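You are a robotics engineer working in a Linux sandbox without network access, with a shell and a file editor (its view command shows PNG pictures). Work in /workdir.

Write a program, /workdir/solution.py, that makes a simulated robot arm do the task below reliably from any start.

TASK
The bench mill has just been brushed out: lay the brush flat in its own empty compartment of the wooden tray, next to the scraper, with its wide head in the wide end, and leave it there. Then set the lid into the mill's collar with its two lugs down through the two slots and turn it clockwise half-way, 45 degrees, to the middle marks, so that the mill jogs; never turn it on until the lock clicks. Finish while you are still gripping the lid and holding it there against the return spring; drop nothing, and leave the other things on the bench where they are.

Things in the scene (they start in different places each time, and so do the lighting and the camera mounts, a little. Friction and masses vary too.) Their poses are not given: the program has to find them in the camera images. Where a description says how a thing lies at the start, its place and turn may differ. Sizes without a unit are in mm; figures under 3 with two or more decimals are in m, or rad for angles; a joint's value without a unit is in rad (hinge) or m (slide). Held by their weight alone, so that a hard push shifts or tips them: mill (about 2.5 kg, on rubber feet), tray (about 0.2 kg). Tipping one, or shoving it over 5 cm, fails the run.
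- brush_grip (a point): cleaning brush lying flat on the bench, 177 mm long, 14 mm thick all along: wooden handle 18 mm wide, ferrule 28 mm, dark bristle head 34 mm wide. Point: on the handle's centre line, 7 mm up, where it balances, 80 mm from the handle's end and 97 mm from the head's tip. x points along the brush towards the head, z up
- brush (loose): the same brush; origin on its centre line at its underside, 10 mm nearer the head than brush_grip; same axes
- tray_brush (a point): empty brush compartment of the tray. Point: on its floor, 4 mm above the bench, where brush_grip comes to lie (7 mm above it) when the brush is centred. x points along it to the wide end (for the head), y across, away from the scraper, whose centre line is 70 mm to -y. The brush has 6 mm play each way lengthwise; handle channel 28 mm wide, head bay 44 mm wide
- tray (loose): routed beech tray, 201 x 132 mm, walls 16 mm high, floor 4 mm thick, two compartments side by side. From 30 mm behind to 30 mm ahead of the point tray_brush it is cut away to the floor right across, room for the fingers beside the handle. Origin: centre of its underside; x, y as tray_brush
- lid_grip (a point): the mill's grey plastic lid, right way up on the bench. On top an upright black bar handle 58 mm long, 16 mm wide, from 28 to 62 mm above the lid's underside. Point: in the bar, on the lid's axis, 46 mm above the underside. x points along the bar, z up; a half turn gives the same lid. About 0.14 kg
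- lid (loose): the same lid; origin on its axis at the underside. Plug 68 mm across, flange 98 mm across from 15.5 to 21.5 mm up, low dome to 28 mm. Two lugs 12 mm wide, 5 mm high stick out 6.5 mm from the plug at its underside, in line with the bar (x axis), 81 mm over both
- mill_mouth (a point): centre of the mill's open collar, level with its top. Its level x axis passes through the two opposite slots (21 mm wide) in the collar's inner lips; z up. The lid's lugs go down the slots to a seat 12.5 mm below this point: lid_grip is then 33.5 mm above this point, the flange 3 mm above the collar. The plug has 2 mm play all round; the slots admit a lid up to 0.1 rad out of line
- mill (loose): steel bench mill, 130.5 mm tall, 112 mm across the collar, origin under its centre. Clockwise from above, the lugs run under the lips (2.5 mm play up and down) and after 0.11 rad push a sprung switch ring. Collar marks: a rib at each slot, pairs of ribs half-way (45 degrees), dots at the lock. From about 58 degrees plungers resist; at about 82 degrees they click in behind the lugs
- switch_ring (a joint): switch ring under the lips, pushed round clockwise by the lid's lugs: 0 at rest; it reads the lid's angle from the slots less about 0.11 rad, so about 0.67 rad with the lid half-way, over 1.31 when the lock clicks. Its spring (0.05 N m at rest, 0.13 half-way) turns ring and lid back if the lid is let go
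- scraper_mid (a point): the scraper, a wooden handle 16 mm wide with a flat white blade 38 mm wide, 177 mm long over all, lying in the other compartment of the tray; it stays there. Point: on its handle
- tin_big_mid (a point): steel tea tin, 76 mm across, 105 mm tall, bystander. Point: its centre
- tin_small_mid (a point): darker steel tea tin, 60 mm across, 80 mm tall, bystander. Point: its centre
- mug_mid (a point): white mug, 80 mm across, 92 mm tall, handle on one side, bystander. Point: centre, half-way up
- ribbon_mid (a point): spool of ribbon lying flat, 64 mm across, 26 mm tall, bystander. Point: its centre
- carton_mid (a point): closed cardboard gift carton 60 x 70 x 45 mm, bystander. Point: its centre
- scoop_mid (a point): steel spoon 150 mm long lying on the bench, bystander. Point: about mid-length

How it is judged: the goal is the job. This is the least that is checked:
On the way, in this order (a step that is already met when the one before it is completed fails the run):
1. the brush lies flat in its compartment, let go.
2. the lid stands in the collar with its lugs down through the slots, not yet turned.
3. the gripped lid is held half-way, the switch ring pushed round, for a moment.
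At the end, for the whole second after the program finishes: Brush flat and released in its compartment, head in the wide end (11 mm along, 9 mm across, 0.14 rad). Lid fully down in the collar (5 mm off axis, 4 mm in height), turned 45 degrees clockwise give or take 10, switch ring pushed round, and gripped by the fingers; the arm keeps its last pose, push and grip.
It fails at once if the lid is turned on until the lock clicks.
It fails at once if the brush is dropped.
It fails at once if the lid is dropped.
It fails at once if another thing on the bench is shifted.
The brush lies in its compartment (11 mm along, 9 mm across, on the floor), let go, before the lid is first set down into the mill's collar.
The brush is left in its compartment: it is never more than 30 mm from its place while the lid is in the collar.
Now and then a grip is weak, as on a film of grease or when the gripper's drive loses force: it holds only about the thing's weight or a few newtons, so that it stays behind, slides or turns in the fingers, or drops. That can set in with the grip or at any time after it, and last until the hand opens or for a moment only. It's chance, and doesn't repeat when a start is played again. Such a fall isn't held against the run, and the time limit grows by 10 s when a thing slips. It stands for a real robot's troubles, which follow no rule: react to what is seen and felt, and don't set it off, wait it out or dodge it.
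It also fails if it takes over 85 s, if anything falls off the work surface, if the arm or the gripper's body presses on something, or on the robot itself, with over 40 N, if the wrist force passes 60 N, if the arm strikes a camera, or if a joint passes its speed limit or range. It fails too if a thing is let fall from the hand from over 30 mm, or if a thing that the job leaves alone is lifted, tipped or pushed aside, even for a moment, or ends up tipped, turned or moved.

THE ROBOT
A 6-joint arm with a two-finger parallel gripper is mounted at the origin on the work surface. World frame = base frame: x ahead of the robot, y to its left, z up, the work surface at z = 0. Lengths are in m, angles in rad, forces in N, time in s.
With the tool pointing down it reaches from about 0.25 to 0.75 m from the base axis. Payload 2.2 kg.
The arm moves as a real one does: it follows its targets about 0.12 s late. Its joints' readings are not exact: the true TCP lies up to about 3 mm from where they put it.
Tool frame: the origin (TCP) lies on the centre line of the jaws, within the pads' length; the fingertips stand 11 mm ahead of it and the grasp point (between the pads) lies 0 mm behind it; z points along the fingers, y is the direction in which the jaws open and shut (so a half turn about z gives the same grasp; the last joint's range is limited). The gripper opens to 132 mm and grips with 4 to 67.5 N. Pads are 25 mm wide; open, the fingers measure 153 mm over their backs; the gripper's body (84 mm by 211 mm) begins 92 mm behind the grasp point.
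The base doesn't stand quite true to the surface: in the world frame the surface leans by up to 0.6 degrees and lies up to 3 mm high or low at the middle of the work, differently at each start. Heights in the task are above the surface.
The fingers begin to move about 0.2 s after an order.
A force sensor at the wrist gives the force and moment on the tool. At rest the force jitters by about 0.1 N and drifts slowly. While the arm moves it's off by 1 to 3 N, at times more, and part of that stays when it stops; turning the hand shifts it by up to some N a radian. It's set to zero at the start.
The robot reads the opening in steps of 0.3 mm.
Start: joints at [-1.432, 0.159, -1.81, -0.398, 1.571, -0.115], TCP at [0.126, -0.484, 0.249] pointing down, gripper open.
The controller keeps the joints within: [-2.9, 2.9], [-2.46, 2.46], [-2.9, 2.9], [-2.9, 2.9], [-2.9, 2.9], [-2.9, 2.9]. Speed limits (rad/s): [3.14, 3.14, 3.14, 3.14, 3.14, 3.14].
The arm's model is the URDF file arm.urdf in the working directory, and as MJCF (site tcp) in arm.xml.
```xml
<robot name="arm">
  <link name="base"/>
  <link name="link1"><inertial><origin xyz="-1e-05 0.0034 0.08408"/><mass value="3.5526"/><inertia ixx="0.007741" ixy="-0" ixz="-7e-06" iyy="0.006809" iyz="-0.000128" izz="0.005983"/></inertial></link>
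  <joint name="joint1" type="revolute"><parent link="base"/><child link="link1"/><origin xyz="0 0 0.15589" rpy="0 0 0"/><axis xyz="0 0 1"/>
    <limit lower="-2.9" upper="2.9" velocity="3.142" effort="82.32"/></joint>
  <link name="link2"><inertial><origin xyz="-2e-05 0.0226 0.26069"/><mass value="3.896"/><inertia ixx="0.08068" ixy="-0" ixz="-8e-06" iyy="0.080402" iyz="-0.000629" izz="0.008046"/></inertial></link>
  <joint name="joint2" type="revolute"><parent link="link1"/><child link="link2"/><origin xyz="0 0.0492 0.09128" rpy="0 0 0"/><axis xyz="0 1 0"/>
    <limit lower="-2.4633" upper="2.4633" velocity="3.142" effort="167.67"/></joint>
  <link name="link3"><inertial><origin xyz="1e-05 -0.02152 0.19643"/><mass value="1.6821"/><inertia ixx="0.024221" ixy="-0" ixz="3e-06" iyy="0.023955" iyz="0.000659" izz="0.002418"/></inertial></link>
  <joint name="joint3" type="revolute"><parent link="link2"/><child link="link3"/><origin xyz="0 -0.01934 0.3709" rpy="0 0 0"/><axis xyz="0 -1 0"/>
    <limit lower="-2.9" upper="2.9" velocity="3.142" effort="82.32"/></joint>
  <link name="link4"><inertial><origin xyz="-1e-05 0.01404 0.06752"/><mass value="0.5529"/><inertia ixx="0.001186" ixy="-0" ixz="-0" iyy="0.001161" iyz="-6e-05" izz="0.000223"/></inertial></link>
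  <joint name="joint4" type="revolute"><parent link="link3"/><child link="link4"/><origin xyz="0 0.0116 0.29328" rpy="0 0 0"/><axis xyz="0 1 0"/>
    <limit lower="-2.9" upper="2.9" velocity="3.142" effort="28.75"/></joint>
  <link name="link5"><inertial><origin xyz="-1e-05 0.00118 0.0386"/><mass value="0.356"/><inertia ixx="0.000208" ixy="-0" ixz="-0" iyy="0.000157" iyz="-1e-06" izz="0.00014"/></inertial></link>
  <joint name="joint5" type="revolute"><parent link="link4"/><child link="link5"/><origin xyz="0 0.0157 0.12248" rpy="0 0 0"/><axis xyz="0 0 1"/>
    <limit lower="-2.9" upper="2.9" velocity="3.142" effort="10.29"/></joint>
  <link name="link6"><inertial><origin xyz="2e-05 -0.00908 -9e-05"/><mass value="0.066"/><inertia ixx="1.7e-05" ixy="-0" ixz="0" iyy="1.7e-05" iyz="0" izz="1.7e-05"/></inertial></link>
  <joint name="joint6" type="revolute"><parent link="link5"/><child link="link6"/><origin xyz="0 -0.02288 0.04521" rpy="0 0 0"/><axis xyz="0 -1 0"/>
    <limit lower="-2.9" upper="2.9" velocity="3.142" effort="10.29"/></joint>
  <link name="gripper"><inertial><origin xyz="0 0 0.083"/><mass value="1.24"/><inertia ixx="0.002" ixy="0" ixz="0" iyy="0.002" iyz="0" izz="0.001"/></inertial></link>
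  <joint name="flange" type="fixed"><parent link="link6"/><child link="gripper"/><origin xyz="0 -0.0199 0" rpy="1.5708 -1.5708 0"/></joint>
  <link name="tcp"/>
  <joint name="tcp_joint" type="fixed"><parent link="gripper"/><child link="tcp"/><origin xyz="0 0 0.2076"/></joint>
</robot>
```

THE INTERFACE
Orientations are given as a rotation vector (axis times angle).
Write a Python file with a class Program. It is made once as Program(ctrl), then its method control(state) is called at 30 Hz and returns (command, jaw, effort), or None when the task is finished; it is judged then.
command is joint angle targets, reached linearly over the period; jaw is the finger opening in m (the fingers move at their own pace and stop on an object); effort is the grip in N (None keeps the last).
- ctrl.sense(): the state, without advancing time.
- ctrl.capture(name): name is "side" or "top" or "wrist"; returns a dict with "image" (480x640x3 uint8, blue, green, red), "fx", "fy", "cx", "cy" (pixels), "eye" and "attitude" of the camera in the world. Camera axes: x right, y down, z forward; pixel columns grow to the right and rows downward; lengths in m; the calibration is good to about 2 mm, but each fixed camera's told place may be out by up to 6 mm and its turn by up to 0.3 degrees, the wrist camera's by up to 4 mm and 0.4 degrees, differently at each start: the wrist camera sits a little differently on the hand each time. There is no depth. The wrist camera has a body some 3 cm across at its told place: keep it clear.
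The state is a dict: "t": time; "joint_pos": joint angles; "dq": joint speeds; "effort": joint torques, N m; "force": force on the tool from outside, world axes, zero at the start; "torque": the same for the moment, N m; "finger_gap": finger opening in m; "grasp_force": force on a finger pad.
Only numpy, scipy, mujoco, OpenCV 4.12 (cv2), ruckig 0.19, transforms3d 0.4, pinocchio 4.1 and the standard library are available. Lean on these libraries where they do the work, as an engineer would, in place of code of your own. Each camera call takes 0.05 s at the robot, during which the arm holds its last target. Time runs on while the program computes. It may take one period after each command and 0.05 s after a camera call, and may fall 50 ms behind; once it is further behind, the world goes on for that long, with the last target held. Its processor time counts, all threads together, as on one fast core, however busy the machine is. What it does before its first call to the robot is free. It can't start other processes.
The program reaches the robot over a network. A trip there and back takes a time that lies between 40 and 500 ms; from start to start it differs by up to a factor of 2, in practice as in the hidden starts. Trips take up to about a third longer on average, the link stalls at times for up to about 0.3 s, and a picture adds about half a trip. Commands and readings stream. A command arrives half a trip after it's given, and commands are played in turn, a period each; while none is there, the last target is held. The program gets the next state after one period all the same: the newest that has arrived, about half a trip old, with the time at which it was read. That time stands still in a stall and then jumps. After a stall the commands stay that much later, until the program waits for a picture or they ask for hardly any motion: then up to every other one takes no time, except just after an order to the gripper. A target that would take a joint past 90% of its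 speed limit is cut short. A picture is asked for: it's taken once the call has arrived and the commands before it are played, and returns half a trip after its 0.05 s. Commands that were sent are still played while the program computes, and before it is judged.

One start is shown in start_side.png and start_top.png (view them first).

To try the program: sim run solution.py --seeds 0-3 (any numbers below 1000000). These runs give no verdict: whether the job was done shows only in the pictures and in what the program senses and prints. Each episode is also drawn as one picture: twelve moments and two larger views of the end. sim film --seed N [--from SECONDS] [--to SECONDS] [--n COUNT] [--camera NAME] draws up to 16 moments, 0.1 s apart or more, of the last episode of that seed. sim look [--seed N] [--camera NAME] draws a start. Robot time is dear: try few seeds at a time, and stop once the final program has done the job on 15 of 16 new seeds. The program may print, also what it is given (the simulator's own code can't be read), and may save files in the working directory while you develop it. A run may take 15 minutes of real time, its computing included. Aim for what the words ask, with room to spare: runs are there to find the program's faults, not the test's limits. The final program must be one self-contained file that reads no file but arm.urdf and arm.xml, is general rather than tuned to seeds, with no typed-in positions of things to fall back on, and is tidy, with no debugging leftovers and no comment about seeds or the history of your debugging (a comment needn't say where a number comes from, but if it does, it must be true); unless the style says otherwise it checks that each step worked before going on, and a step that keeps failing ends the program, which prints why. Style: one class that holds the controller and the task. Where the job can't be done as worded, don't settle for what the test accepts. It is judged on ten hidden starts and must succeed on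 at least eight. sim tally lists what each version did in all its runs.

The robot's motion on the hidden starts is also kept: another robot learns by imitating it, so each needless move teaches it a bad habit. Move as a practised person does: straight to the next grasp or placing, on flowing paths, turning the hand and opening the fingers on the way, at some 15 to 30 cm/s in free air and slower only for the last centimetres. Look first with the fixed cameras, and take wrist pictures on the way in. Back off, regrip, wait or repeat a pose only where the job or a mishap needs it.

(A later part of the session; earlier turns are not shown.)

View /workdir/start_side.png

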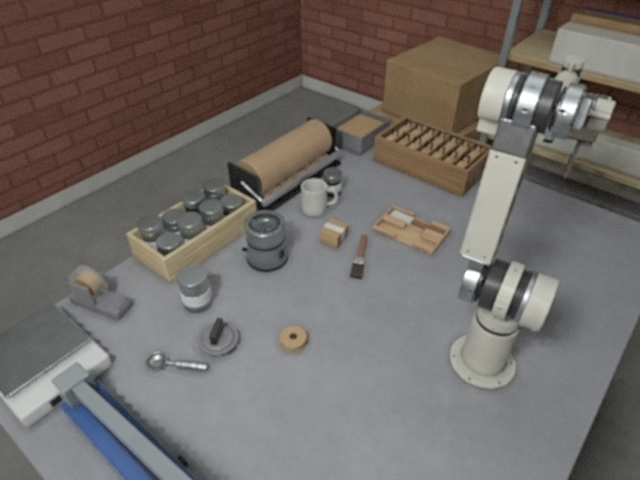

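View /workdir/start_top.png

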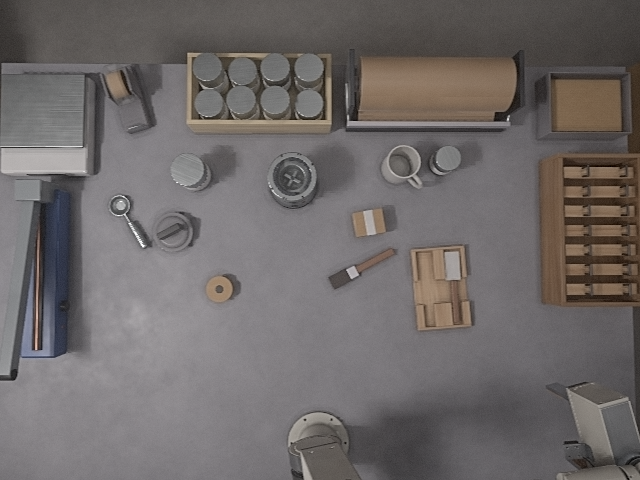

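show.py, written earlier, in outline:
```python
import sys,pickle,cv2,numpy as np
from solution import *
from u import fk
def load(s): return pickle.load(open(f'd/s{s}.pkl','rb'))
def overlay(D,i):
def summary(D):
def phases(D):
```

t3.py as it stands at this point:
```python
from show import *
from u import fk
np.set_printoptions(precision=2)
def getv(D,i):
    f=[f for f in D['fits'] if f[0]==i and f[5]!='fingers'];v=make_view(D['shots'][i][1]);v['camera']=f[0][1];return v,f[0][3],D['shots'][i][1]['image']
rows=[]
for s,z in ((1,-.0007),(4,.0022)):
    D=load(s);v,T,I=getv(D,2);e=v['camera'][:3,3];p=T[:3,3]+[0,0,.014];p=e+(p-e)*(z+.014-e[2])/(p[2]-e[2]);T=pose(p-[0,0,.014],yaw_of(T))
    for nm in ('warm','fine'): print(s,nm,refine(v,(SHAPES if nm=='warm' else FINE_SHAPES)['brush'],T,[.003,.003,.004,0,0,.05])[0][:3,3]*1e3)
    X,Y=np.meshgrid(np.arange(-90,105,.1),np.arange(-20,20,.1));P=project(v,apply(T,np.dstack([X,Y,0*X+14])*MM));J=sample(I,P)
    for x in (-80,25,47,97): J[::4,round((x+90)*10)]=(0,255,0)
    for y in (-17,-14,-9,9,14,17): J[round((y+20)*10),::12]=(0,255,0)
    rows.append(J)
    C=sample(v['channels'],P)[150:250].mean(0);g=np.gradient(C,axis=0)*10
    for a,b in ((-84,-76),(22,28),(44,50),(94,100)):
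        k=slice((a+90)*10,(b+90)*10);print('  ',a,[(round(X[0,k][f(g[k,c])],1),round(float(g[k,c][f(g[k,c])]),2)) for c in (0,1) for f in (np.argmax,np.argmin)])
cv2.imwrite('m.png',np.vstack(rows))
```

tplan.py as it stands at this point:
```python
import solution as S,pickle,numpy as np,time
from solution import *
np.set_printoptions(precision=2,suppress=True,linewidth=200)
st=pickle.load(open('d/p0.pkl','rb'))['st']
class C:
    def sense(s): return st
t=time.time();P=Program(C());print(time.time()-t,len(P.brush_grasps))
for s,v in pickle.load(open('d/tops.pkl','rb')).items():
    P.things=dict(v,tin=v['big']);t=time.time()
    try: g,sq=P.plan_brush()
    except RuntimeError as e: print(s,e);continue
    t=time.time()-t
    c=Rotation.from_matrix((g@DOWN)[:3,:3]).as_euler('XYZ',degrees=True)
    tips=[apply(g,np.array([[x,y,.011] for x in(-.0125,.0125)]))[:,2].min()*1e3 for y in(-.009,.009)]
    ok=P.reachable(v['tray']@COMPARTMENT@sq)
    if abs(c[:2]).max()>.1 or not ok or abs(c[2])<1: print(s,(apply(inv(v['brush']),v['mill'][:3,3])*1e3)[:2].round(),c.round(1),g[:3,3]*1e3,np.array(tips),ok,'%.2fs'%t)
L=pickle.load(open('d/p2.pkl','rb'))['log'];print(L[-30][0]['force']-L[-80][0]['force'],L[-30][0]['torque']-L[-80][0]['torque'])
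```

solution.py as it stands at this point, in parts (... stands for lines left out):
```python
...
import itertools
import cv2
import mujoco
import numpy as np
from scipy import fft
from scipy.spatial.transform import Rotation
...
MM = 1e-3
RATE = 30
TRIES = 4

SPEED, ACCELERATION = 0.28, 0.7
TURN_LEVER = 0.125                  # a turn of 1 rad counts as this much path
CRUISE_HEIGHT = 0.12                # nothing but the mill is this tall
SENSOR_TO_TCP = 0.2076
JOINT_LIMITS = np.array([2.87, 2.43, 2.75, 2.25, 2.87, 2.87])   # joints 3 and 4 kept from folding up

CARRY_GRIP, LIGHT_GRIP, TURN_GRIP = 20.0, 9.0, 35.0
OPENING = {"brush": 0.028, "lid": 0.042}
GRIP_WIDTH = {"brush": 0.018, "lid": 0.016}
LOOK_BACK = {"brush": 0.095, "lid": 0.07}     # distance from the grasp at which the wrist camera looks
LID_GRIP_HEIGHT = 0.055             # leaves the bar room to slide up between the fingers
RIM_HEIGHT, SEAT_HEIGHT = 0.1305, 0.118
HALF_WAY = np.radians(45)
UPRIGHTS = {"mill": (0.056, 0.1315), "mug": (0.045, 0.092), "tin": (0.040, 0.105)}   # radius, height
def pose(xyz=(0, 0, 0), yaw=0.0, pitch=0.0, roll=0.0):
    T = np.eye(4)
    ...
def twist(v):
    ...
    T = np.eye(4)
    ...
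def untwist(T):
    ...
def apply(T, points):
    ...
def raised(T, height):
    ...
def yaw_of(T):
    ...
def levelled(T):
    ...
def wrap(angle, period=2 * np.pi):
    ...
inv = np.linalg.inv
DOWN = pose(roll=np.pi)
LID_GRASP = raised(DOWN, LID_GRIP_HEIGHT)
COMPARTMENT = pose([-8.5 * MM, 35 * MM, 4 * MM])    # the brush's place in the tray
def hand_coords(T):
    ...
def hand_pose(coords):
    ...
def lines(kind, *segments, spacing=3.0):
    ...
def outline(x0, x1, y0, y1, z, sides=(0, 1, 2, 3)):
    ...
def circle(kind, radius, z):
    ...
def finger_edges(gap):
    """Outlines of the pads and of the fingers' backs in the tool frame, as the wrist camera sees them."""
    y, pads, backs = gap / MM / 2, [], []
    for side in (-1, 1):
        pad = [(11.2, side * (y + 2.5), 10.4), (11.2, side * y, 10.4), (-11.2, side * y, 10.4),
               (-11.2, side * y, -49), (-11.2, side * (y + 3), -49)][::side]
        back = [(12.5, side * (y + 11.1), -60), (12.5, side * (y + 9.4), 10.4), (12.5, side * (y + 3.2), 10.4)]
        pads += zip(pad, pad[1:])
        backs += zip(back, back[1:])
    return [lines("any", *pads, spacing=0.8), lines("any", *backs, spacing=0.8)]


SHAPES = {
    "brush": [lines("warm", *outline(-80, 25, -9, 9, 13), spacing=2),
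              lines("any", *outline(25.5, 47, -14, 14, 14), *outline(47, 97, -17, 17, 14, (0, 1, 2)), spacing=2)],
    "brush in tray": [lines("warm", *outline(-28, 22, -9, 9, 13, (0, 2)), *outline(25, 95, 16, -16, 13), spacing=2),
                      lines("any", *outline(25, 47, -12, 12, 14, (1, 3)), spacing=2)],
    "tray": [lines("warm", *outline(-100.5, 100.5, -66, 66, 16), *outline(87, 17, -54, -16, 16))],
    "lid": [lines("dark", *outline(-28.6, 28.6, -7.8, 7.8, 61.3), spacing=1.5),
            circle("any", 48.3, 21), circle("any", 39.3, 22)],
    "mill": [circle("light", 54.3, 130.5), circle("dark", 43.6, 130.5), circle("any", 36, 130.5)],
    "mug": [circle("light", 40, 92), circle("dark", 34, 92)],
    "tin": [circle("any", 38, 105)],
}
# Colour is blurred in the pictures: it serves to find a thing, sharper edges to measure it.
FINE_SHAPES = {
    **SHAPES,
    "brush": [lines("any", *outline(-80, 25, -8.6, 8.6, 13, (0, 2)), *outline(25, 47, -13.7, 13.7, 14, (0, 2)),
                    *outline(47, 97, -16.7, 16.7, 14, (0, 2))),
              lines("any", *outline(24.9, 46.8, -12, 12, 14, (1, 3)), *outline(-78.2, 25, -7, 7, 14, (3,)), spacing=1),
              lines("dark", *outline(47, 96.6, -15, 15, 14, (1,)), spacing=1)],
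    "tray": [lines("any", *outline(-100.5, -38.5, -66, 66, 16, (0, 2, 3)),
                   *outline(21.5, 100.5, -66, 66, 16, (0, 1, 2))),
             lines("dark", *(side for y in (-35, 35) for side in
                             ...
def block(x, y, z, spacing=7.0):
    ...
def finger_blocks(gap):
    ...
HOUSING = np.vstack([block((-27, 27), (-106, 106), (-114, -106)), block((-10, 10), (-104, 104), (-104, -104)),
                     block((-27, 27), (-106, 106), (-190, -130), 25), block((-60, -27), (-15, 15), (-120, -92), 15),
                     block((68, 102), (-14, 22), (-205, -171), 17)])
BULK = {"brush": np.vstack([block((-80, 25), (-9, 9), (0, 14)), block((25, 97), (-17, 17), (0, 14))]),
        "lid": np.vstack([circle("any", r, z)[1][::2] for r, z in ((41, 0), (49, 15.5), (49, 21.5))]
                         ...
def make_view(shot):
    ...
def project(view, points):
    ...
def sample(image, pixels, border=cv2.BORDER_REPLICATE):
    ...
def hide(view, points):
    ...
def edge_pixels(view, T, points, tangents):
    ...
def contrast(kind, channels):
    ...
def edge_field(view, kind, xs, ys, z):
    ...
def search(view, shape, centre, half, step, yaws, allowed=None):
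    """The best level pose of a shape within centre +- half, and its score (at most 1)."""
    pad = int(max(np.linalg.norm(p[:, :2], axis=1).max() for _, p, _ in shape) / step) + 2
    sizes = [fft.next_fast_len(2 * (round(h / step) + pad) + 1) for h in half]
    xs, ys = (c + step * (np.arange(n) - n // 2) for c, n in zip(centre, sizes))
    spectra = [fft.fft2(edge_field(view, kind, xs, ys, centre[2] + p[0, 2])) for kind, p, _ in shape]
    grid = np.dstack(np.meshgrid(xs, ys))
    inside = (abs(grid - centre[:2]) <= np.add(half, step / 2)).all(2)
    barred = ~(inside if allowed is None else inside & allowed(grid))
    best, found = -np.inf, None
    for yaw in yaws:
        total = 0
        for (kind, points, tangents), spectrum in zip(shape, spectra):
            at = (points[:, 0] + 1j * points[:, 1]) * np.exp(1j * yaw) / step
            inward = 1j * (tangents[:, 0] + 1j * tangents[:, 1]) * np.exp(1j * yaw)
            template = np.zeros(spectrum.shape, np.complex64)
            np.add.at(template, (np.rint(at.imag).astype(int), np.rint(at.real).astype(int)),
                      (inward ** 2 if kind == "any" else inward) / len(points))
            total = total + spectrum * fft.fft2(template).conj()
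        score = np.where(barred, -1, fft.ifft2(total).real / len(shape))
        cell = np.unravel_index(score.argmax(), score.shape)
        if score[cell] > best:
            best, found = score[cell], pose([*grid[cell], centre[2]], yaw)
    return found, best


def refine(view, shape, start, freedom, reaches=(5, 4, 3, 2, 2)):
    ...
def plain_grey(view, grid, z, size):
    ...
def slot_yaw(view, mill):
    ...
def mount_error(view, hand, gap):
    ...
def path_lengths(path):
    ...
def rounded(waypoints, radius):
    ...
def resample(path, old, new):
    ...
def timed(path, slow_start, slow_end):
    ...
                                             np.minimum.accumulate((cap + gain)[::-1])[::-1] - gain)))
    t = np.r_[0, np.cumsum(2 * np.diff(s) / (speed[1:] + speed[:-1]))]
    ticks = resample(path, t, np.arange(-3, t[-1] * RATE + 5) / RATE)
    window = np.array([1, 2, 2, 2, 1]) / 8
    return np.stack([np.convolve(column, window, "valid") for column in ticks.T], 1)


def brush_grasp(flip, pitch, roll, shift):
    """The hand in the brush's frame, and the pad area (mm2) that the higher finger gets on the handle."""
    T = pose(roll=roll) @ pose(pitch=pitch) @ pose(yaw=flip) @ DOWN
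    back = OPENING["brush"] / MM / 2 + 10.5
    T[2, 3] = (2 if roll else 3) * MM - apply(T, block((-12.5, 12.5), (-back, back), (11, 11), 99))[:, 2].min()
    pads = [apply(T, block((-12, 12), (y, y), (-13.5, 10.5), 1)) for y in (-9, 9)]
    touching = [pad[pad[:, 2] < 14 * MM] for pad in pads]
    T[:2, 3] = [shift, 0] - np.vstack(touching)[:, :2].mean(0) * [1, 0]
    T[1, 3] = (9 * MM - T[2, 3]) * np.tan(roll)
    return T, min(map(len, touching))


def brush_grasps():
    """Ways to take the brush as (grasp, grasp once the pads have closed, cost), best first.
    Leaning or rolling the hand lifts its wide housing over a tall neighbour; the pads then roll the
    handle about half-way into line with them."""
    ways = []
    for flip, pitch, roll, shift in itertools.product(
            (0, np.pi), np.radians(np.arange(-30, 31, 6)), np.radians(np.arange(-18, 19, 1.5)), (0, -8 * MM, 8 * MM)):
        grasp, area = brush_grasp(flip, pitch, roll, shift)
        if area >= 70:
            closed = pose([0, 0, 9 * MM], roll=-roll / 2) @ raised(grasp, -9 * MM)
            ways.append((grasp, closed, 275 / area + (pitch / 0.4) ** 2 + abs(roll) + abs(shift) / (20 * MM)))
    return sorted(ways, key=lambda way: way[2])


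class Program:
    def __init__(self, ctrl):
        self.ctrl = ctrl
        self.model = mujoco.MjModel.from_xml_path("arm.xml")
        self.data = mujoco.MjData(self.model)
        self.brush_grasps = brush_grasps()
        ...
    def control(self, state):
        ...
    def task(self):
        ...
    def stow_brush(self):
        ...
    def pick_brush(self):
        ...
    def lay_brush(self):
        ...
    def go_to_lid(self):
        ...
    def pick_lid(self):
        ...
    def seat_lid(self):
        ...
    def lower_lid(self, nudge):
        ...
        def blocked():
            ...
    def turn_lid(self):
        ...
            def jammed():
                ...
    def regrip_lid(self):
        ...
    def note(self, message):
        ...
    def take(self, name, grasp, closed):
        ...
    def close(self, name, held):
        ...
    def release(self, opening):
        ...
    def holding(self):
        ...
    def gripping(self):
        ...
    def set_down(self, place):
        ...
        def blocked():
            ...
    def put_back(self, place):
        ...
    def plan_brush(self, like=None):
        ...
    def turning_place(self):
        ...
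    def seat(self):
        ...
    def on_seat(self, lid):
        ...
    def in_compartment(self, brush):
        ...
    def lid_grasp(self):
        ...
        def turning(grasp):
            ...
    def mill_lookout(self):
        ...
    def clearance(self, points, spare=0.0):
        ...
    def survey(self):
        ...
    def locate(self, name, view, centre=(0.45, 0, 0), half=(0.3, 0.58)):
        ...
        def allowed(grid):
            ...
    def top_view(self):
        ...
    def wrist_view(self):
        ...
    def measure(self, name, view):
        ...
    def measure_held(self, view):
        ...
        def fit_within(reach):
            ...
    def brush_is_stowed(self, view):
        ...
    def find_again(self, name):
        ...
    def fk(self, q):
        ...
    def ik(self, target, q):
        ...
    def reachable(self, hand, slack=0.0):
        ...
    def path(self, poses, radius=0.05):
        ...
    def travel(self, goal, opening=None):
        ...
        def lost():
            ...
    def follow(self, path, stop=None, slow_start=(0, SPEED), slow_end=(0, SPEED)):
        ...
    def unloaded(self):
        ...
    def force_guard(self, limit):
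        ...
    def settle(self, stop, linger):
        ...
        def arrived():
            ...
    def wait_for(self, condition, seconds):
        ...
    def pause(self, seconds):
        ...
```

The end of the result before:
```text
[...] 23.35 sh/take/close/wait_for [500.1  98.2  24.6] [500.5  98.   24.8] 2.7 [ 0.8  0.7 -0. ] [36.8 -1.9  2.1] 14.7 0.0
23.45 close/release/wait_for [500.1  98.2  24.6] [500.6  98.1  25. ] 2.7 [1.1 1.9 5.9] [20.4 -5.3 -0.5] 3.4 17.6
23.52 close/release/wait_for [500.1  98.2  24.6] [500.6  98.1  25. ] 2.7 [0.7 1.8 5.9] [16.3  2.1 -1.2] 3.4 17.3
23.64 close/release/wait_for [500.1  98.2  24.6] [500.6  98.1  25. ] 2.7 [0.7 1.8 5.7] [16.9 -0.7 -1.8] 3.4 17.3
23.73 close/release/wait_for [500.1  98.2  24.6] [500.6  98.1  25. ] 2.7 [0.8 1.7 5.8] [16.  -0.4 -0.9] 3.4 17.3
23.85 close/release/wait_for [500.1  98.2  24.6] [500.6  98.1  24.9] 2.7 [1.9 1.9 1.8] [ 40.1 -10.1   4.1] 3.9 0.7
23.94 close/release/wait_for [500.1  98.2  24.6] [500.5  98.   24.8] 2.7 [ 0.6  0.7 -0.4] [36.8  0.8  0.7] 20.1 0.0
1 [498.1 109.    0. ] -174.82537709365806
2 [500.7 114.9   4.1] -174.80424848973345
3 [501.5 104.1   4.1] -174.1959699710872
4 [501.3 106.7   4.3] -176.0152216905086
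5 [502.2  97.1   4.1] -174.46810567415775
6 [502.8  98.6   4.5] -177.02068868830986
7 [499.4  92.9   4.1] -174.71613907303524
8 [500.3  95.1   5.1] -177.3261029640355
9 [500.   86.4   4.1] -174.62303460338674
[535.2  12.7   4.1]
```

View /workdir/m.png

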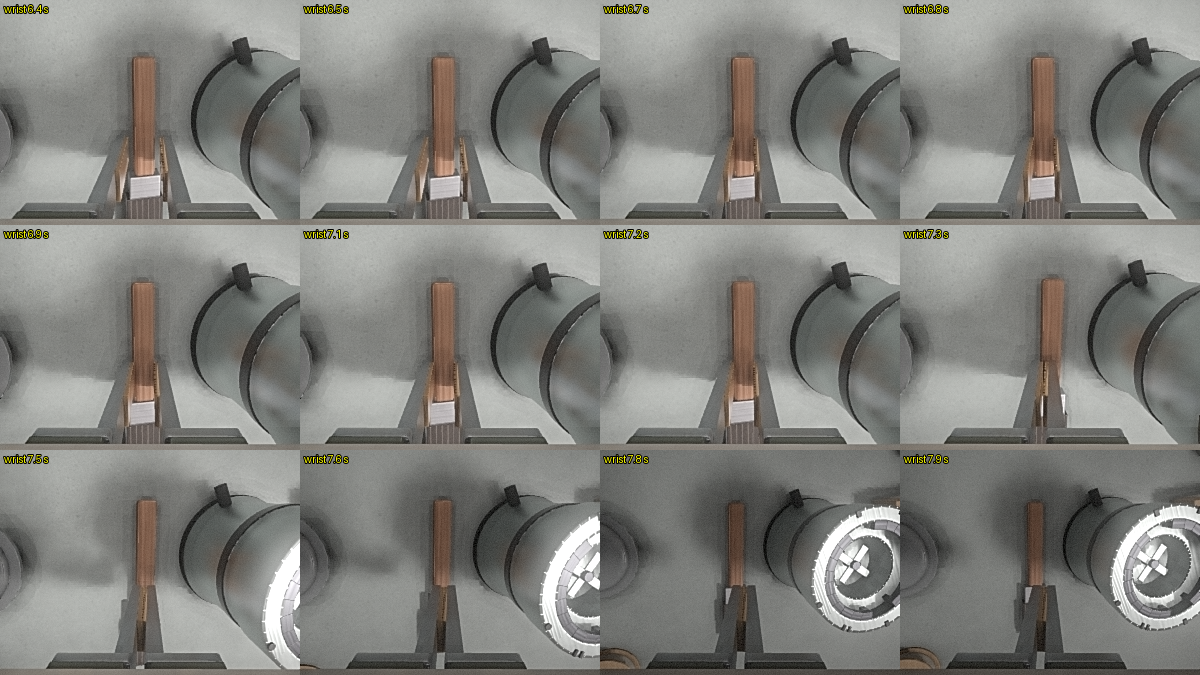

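```bash
cd /workdir; cat > t3.py <<'E'
from show import *
np.set_printoptions(precision=2)
rows=[]
for s,i,dz in ((1,2,-.7),(4,2,2.2),(7,2,None),(16,2,None),(16,8,None),(39,2,None),(2,2,None)):
    D=load(s);f=[f for f in D['fits'] if f[0]==i and f[5]!='fingers'];v=make_view(D['shots'][i][1]);v['camera']=f[0][1];I=D['shots'][i][1]['image']
    T=refine(v,FINE_SHAPES['brush'],f[0][3],[.003,.003,.004,0,0,.05])[0]
    X,Y=np.meshgrid(np.arange(-90,105,.1),np.arange(-20,20,.1));P=project(v,apply(T,np.dstack([X,Y,0*X+14])*MM));J=sample(I,P)
    rows.append(J[80:320]);C=sample(v['channels'],P)[160:240].mean(0);g=cv2.GaussianBlur(np.gradient(C,axis=0)*10,(1,9),0);o=[]
    for a,b,c,f in ((-83,-76,0,np.argmax),(-83,-76,0,np.argmin),(-83,-76,1,np.argmax),(23,27,0,np.argmax),(45,49,0,np.argmin),(94,100,0,np.argmax)):
        k=slice((a+90)*10,(b+90)*10);o.append('%.1f(%.2f)'%(X[0,k][f(g[k,c])],g[k,c][f(g[k,c])]))
    print(s,'z %.1f'%(T[2,3]*1e3),*o)
cv2.imwrite('m.png',np.vstack(rows))
E
python3 t3.py
```

View /workdir/m.png

```text
1 z -1.1 -78.1(0.21) -83.0(-0.05) -79.3(0.16) 24.7(0.54) 46.7(-0.88) 97.0(0.07)
4 z 2.2 -78.3(0.20) -83.0(-0.06) -79.9(0.20) 24.9(0.46) 47.0(-0.56) 96.5(0.25)
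7 z 1.7 -77.1(0.18) -82.3(-0.09) -78.4(0.21) 25.1(0.91) 46.7(-0.44) 96.8(0.27)
16 z 4.9 -77.3(0.13) -81.3(-0.10) -78.2(0.25) 25.5(0.59) 46.8(-0.41) 96.5(0.30)
16 z 5.2 -77.3(0.13) -81.2(-0.08) -78.1(0.24) 25.7(0.58) 46.7(-0.47) 96.7(0.27)
39 z 0.5 -77.7(0.09) -83.0(-0.07) -79.5(0.21) 24.8(0.85) 47.4(-0.63) 96.7(0.27)
2 z -2.5 -78.1(0.13) -82.3(-0.06) -79.0(0.18) 25.2(0.45) 46.7(-0.99) 96.7(0.33)
```

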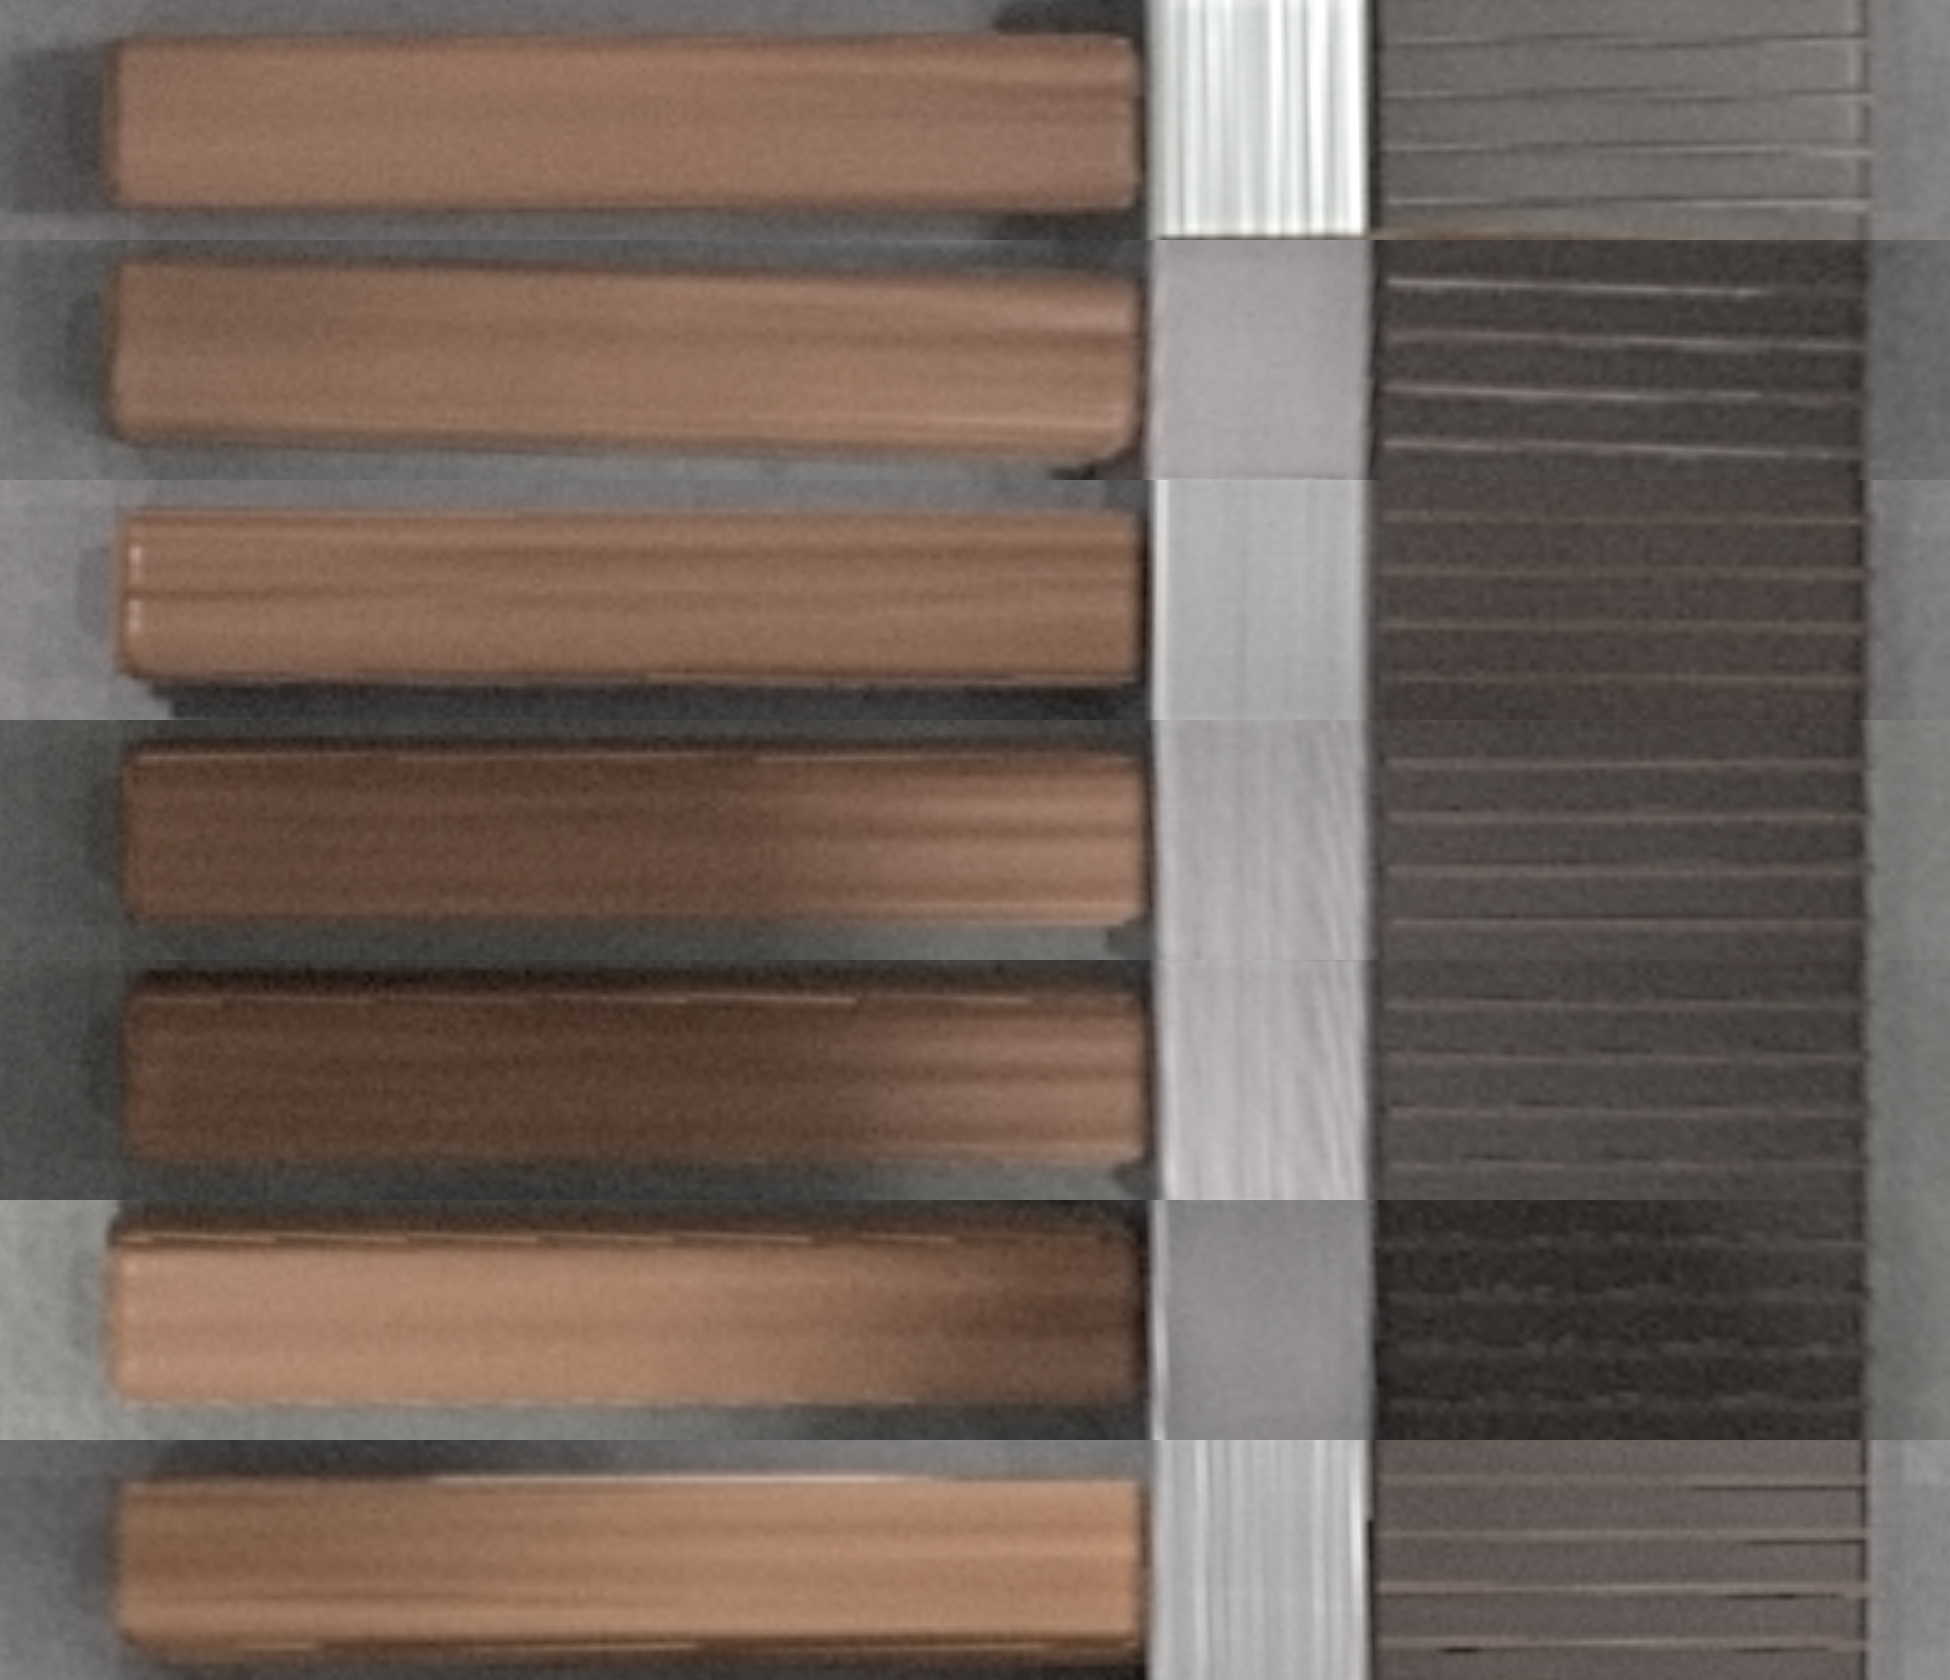

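```bash
cd /workdir; python3 - <<'E'
s=open('solution.py').read()
def rep(a,b,n=1):
    global s
    assert s.count(a)>=1,a
    s=s.replace(a,b)
rep('''              lines("any", *outline(24.9, 46.8, -12, 12, 14, (1, 3)), *outline(-78.2, 25, -7, 7, 14, (3,)), spacing=1),
              lines("dark", *outline(47, 96.6, -15, 15, 14, (1,)), spacing=1)],
''','''              lines("any", *outline(24.9, 46.8, -12, 12, 14, (1, 3)), spacing=1),
              lines("dark", *outline(47, 96.7, -15, 15, 14, (1,)), spacing=1),
              lines("light", *outline(-78.2, 25, -7, 7, 14, (3,)), spacing=1),
              lines("warm", *outline(-79.4, 25, -7, 7, 14, (3,)), spacing=1)],
''')
rep("(inward ** 2 if kind == \"any\" else inward) / len(points))","(inward ** 2 if kind == \"any\" else inward) * weight / len(points))")
rep("for (kind, points, tangents), spectrum in zip(shape, spectra):","for (kind, points, tangents), spectrum, weight in zip(shape, spectra, weights / weights.sum()):")
rep("fft.ifft2(total).real / len(shape))","fft.ifft2(total).real)")
rep("    best, found = -np.inf, None\n","    weights = np.minimum([len(p) for _, p, _ in shape], 50)\n    best, found = -np.inf, None\n")
a=s.index('def brush_grasp(');b=s.index('class Program')
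s=s[:a]+'''def brush_grasp(flip, pitch, roll, shift):
    """The hand in the brush's frame, and how far the higher pad reaches down the handle's side."""
    T = pose(roll=roll) @ pose(pitch=pitch) @ pose(yaw=flip) @ DOWN
    back = OPENING["brush"] / MM / 2 + 10.5
    T[2, 3] = (2 if roll else 2.5) * MM - apply(T, block((-12.5, 12.5), (-back, back), (11, 11), 99))[:, 2].min()
    pads = [apply(T, block((-12.5, 12.5), (y, y), (-13, 11), 1)) for y in (-9, 9)]
    touching = np.vstack([pad[pad[:, 2] < 14 * MM] for pad in pads])
    T[:2, 3] = shift - touching[:, 0].mean(), (9 * MM - T[2, 3]) * np.tan(roll)
    return T, 14 * MM - max(pad[:, 2].min() for pad in pads)


def brush_grasps():
    """Ways to take the brush as (grasp, grasp once the pads have closed, cost), best first.
    Leaning or rolling the hand gets its wide housing past a tall neighbour; the pads then roll
    the handle about half-way into line with them."""
    ways = []
    for flip, pitch, roll, shift in itertools.product(
            (0, np.pi), np.radians(np.arange(-35, 36, 5)), np.radians(np.arange(-16, 17)), (0, -8 * MM, 8 * MM)):
        grasp, overlap = brush_grasp(flip, pitch, roll, shift)
        if overlap > 2.5 * MM:
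            closed = pose([0, 0, 9 * MM], roll=-roll / 2) @ raised(grasp, -9 * MM)
            cost = (11 * MM / overlap) ** 2 + (pitch / 0.4) ** 2 + abs(roll) + abs(shift) / (20 * MM)
            ways.append((grasp, closed, cost))
    return sorted(ways, key=lambda way: way[2])


'''+s[b:]
rep("2.75, 2.25,","2.75, 2.35,")
rep('0.1315)','0.131)')
open('solution.py','w').write(s)
s=open('tplan.py').read()
s=s.replace("np.array(tips),ok,","'overlap %.1f'%(14-max(tips)),ok,")
open('tplan.py','w').write(s)
E
python3 t3.py | cut -c1-12; python3 tplan.py
```

```text
1 z -1.1 -78
4 z 2.0 -78.
7 z -0.4 -78
16 z 2.9 -78
16 z 3.2 -78
39 z 0.0 -77
2 z -3.3 -78
3.8227531909942627 2970
2 [ -19. -132.] [ -9.   0. 180.] [ 8.    1.22 16.7 ] overlap 6.8 True 0.43s
4 [-18. -99.] [-10.  15. 180.] [ 7.42  1.92 19.9 ] overlap 6.2 True 0.58s
14 [  79. -114.] [ -1.  -5. 180.] [-0.06  0.1  14.47] overlap 11.4 True 0.02s
16 [-28. 103.] [  7.  20. 180.] [ 7.27 -1.29 19.49] overlap 7.9 True 0.39s
17 [ -29. -157.] [ -2.  15. 180.] [ 0.13  0.27 16.71] overlap 10.8 True 0.03s
18 [-114. -115.] [-0.  0.  0.] [ 0.  -0.  13.5] overlap 11.5 True 0.01s
19 [ -26. -100.] [-0. 30.  0.] [ 7.15 -0.   18.28] overlap 11.5 True 0.47s
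20 [  -6. -142.] [ -9.   0. 180.] [-0.    1.22 16.7 ] overlap 6.8 True 0.16s
23 [  -4. -124.] [-10.  -5. 180.] [ 0.01  1.61 18.12] overlap 6.2 True 0.26s
29 [-98. 123.] [-0.  0.  0.] [ 0.  -0.  13.5] overlap 11.5 True 0.01s
30 [ -32. -154.] [ -3.  15. 180.] [ 0.04  0.43 17.12] overlap 10.2 True 0.05s
31 [-176.  121.] [-0.  0.  0.] [ 0.  -0.  13.5] overlap 11.5 True 0.01s
34 [ -30. -104.] [ -7.  20. 180.] [ 7.27  1.29 19.49] overlap 7.9 True 0.30s
35 [ -33. -134.] [ -6.  15. 180.] [-0.09  0.98 18.35] overlap 8.5 True 0.11s
36 [ -60. -133.] [  0.  15. 180.] [ 0.18 -0.   16.36] overlap 11.5 True 0.03s
37 [  37. -148.] [  0. -20. 180.] [-0.03 -0.   17.11] overlap 11.5 True 0.06s
39 [ 5. 86.] [ 11. -35. 180.] [-6.12 -2.64 22.56] overlap 5.6 True 0.78s
41 [   0. -126.] [-10.   0. 180.] [-0.    1.43 17.09] overlap 6.2 True 0.37s
42 [-213.  -21.] [-0.  0.  0.] [ 0.  -0.  13.5] overlap 11.5 True 0.01s
43 [-183.   16.] [-0.  0.  0.] [ 0.  -0.  13.5] overlap 11.5 True 0.02s
45 [  23. -161.] [ -4.   0. 180.] [-0.    0.4  14.68] overlap 9.7 True 0.03s
48 [ -23. -120.] [ -9.  10. 180.] [-0.08  1.53 18.68] overlap 6.8 True 0.25s
50 [ -54. -133.] [ -1.  15. 180.] [ 0.12  0.13 16.29] overlap 11.4 True 0.03s
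52 [  62. -154.] [  0.  -5. 180.] [-0.04 -0.   14.55] overlap 11.5 True 0.01s
53 [  27. -135.] [ -6. -15. 180.] [ 0.09  0.98 18.35] overlap 8.5 True 0.09s
55 [-48.  99.] [  7.  15. 180.] [-0.22 -1.2  18.74] overlap 7.9 True 0.19s
58 [  66. -143.] [ -1.  -5. 180.] [-0.06  0.1  14.47] overlap 11.4 True 0.01s
[-16.28   0.54  35.86] [0.66 3.93 0.25]
```

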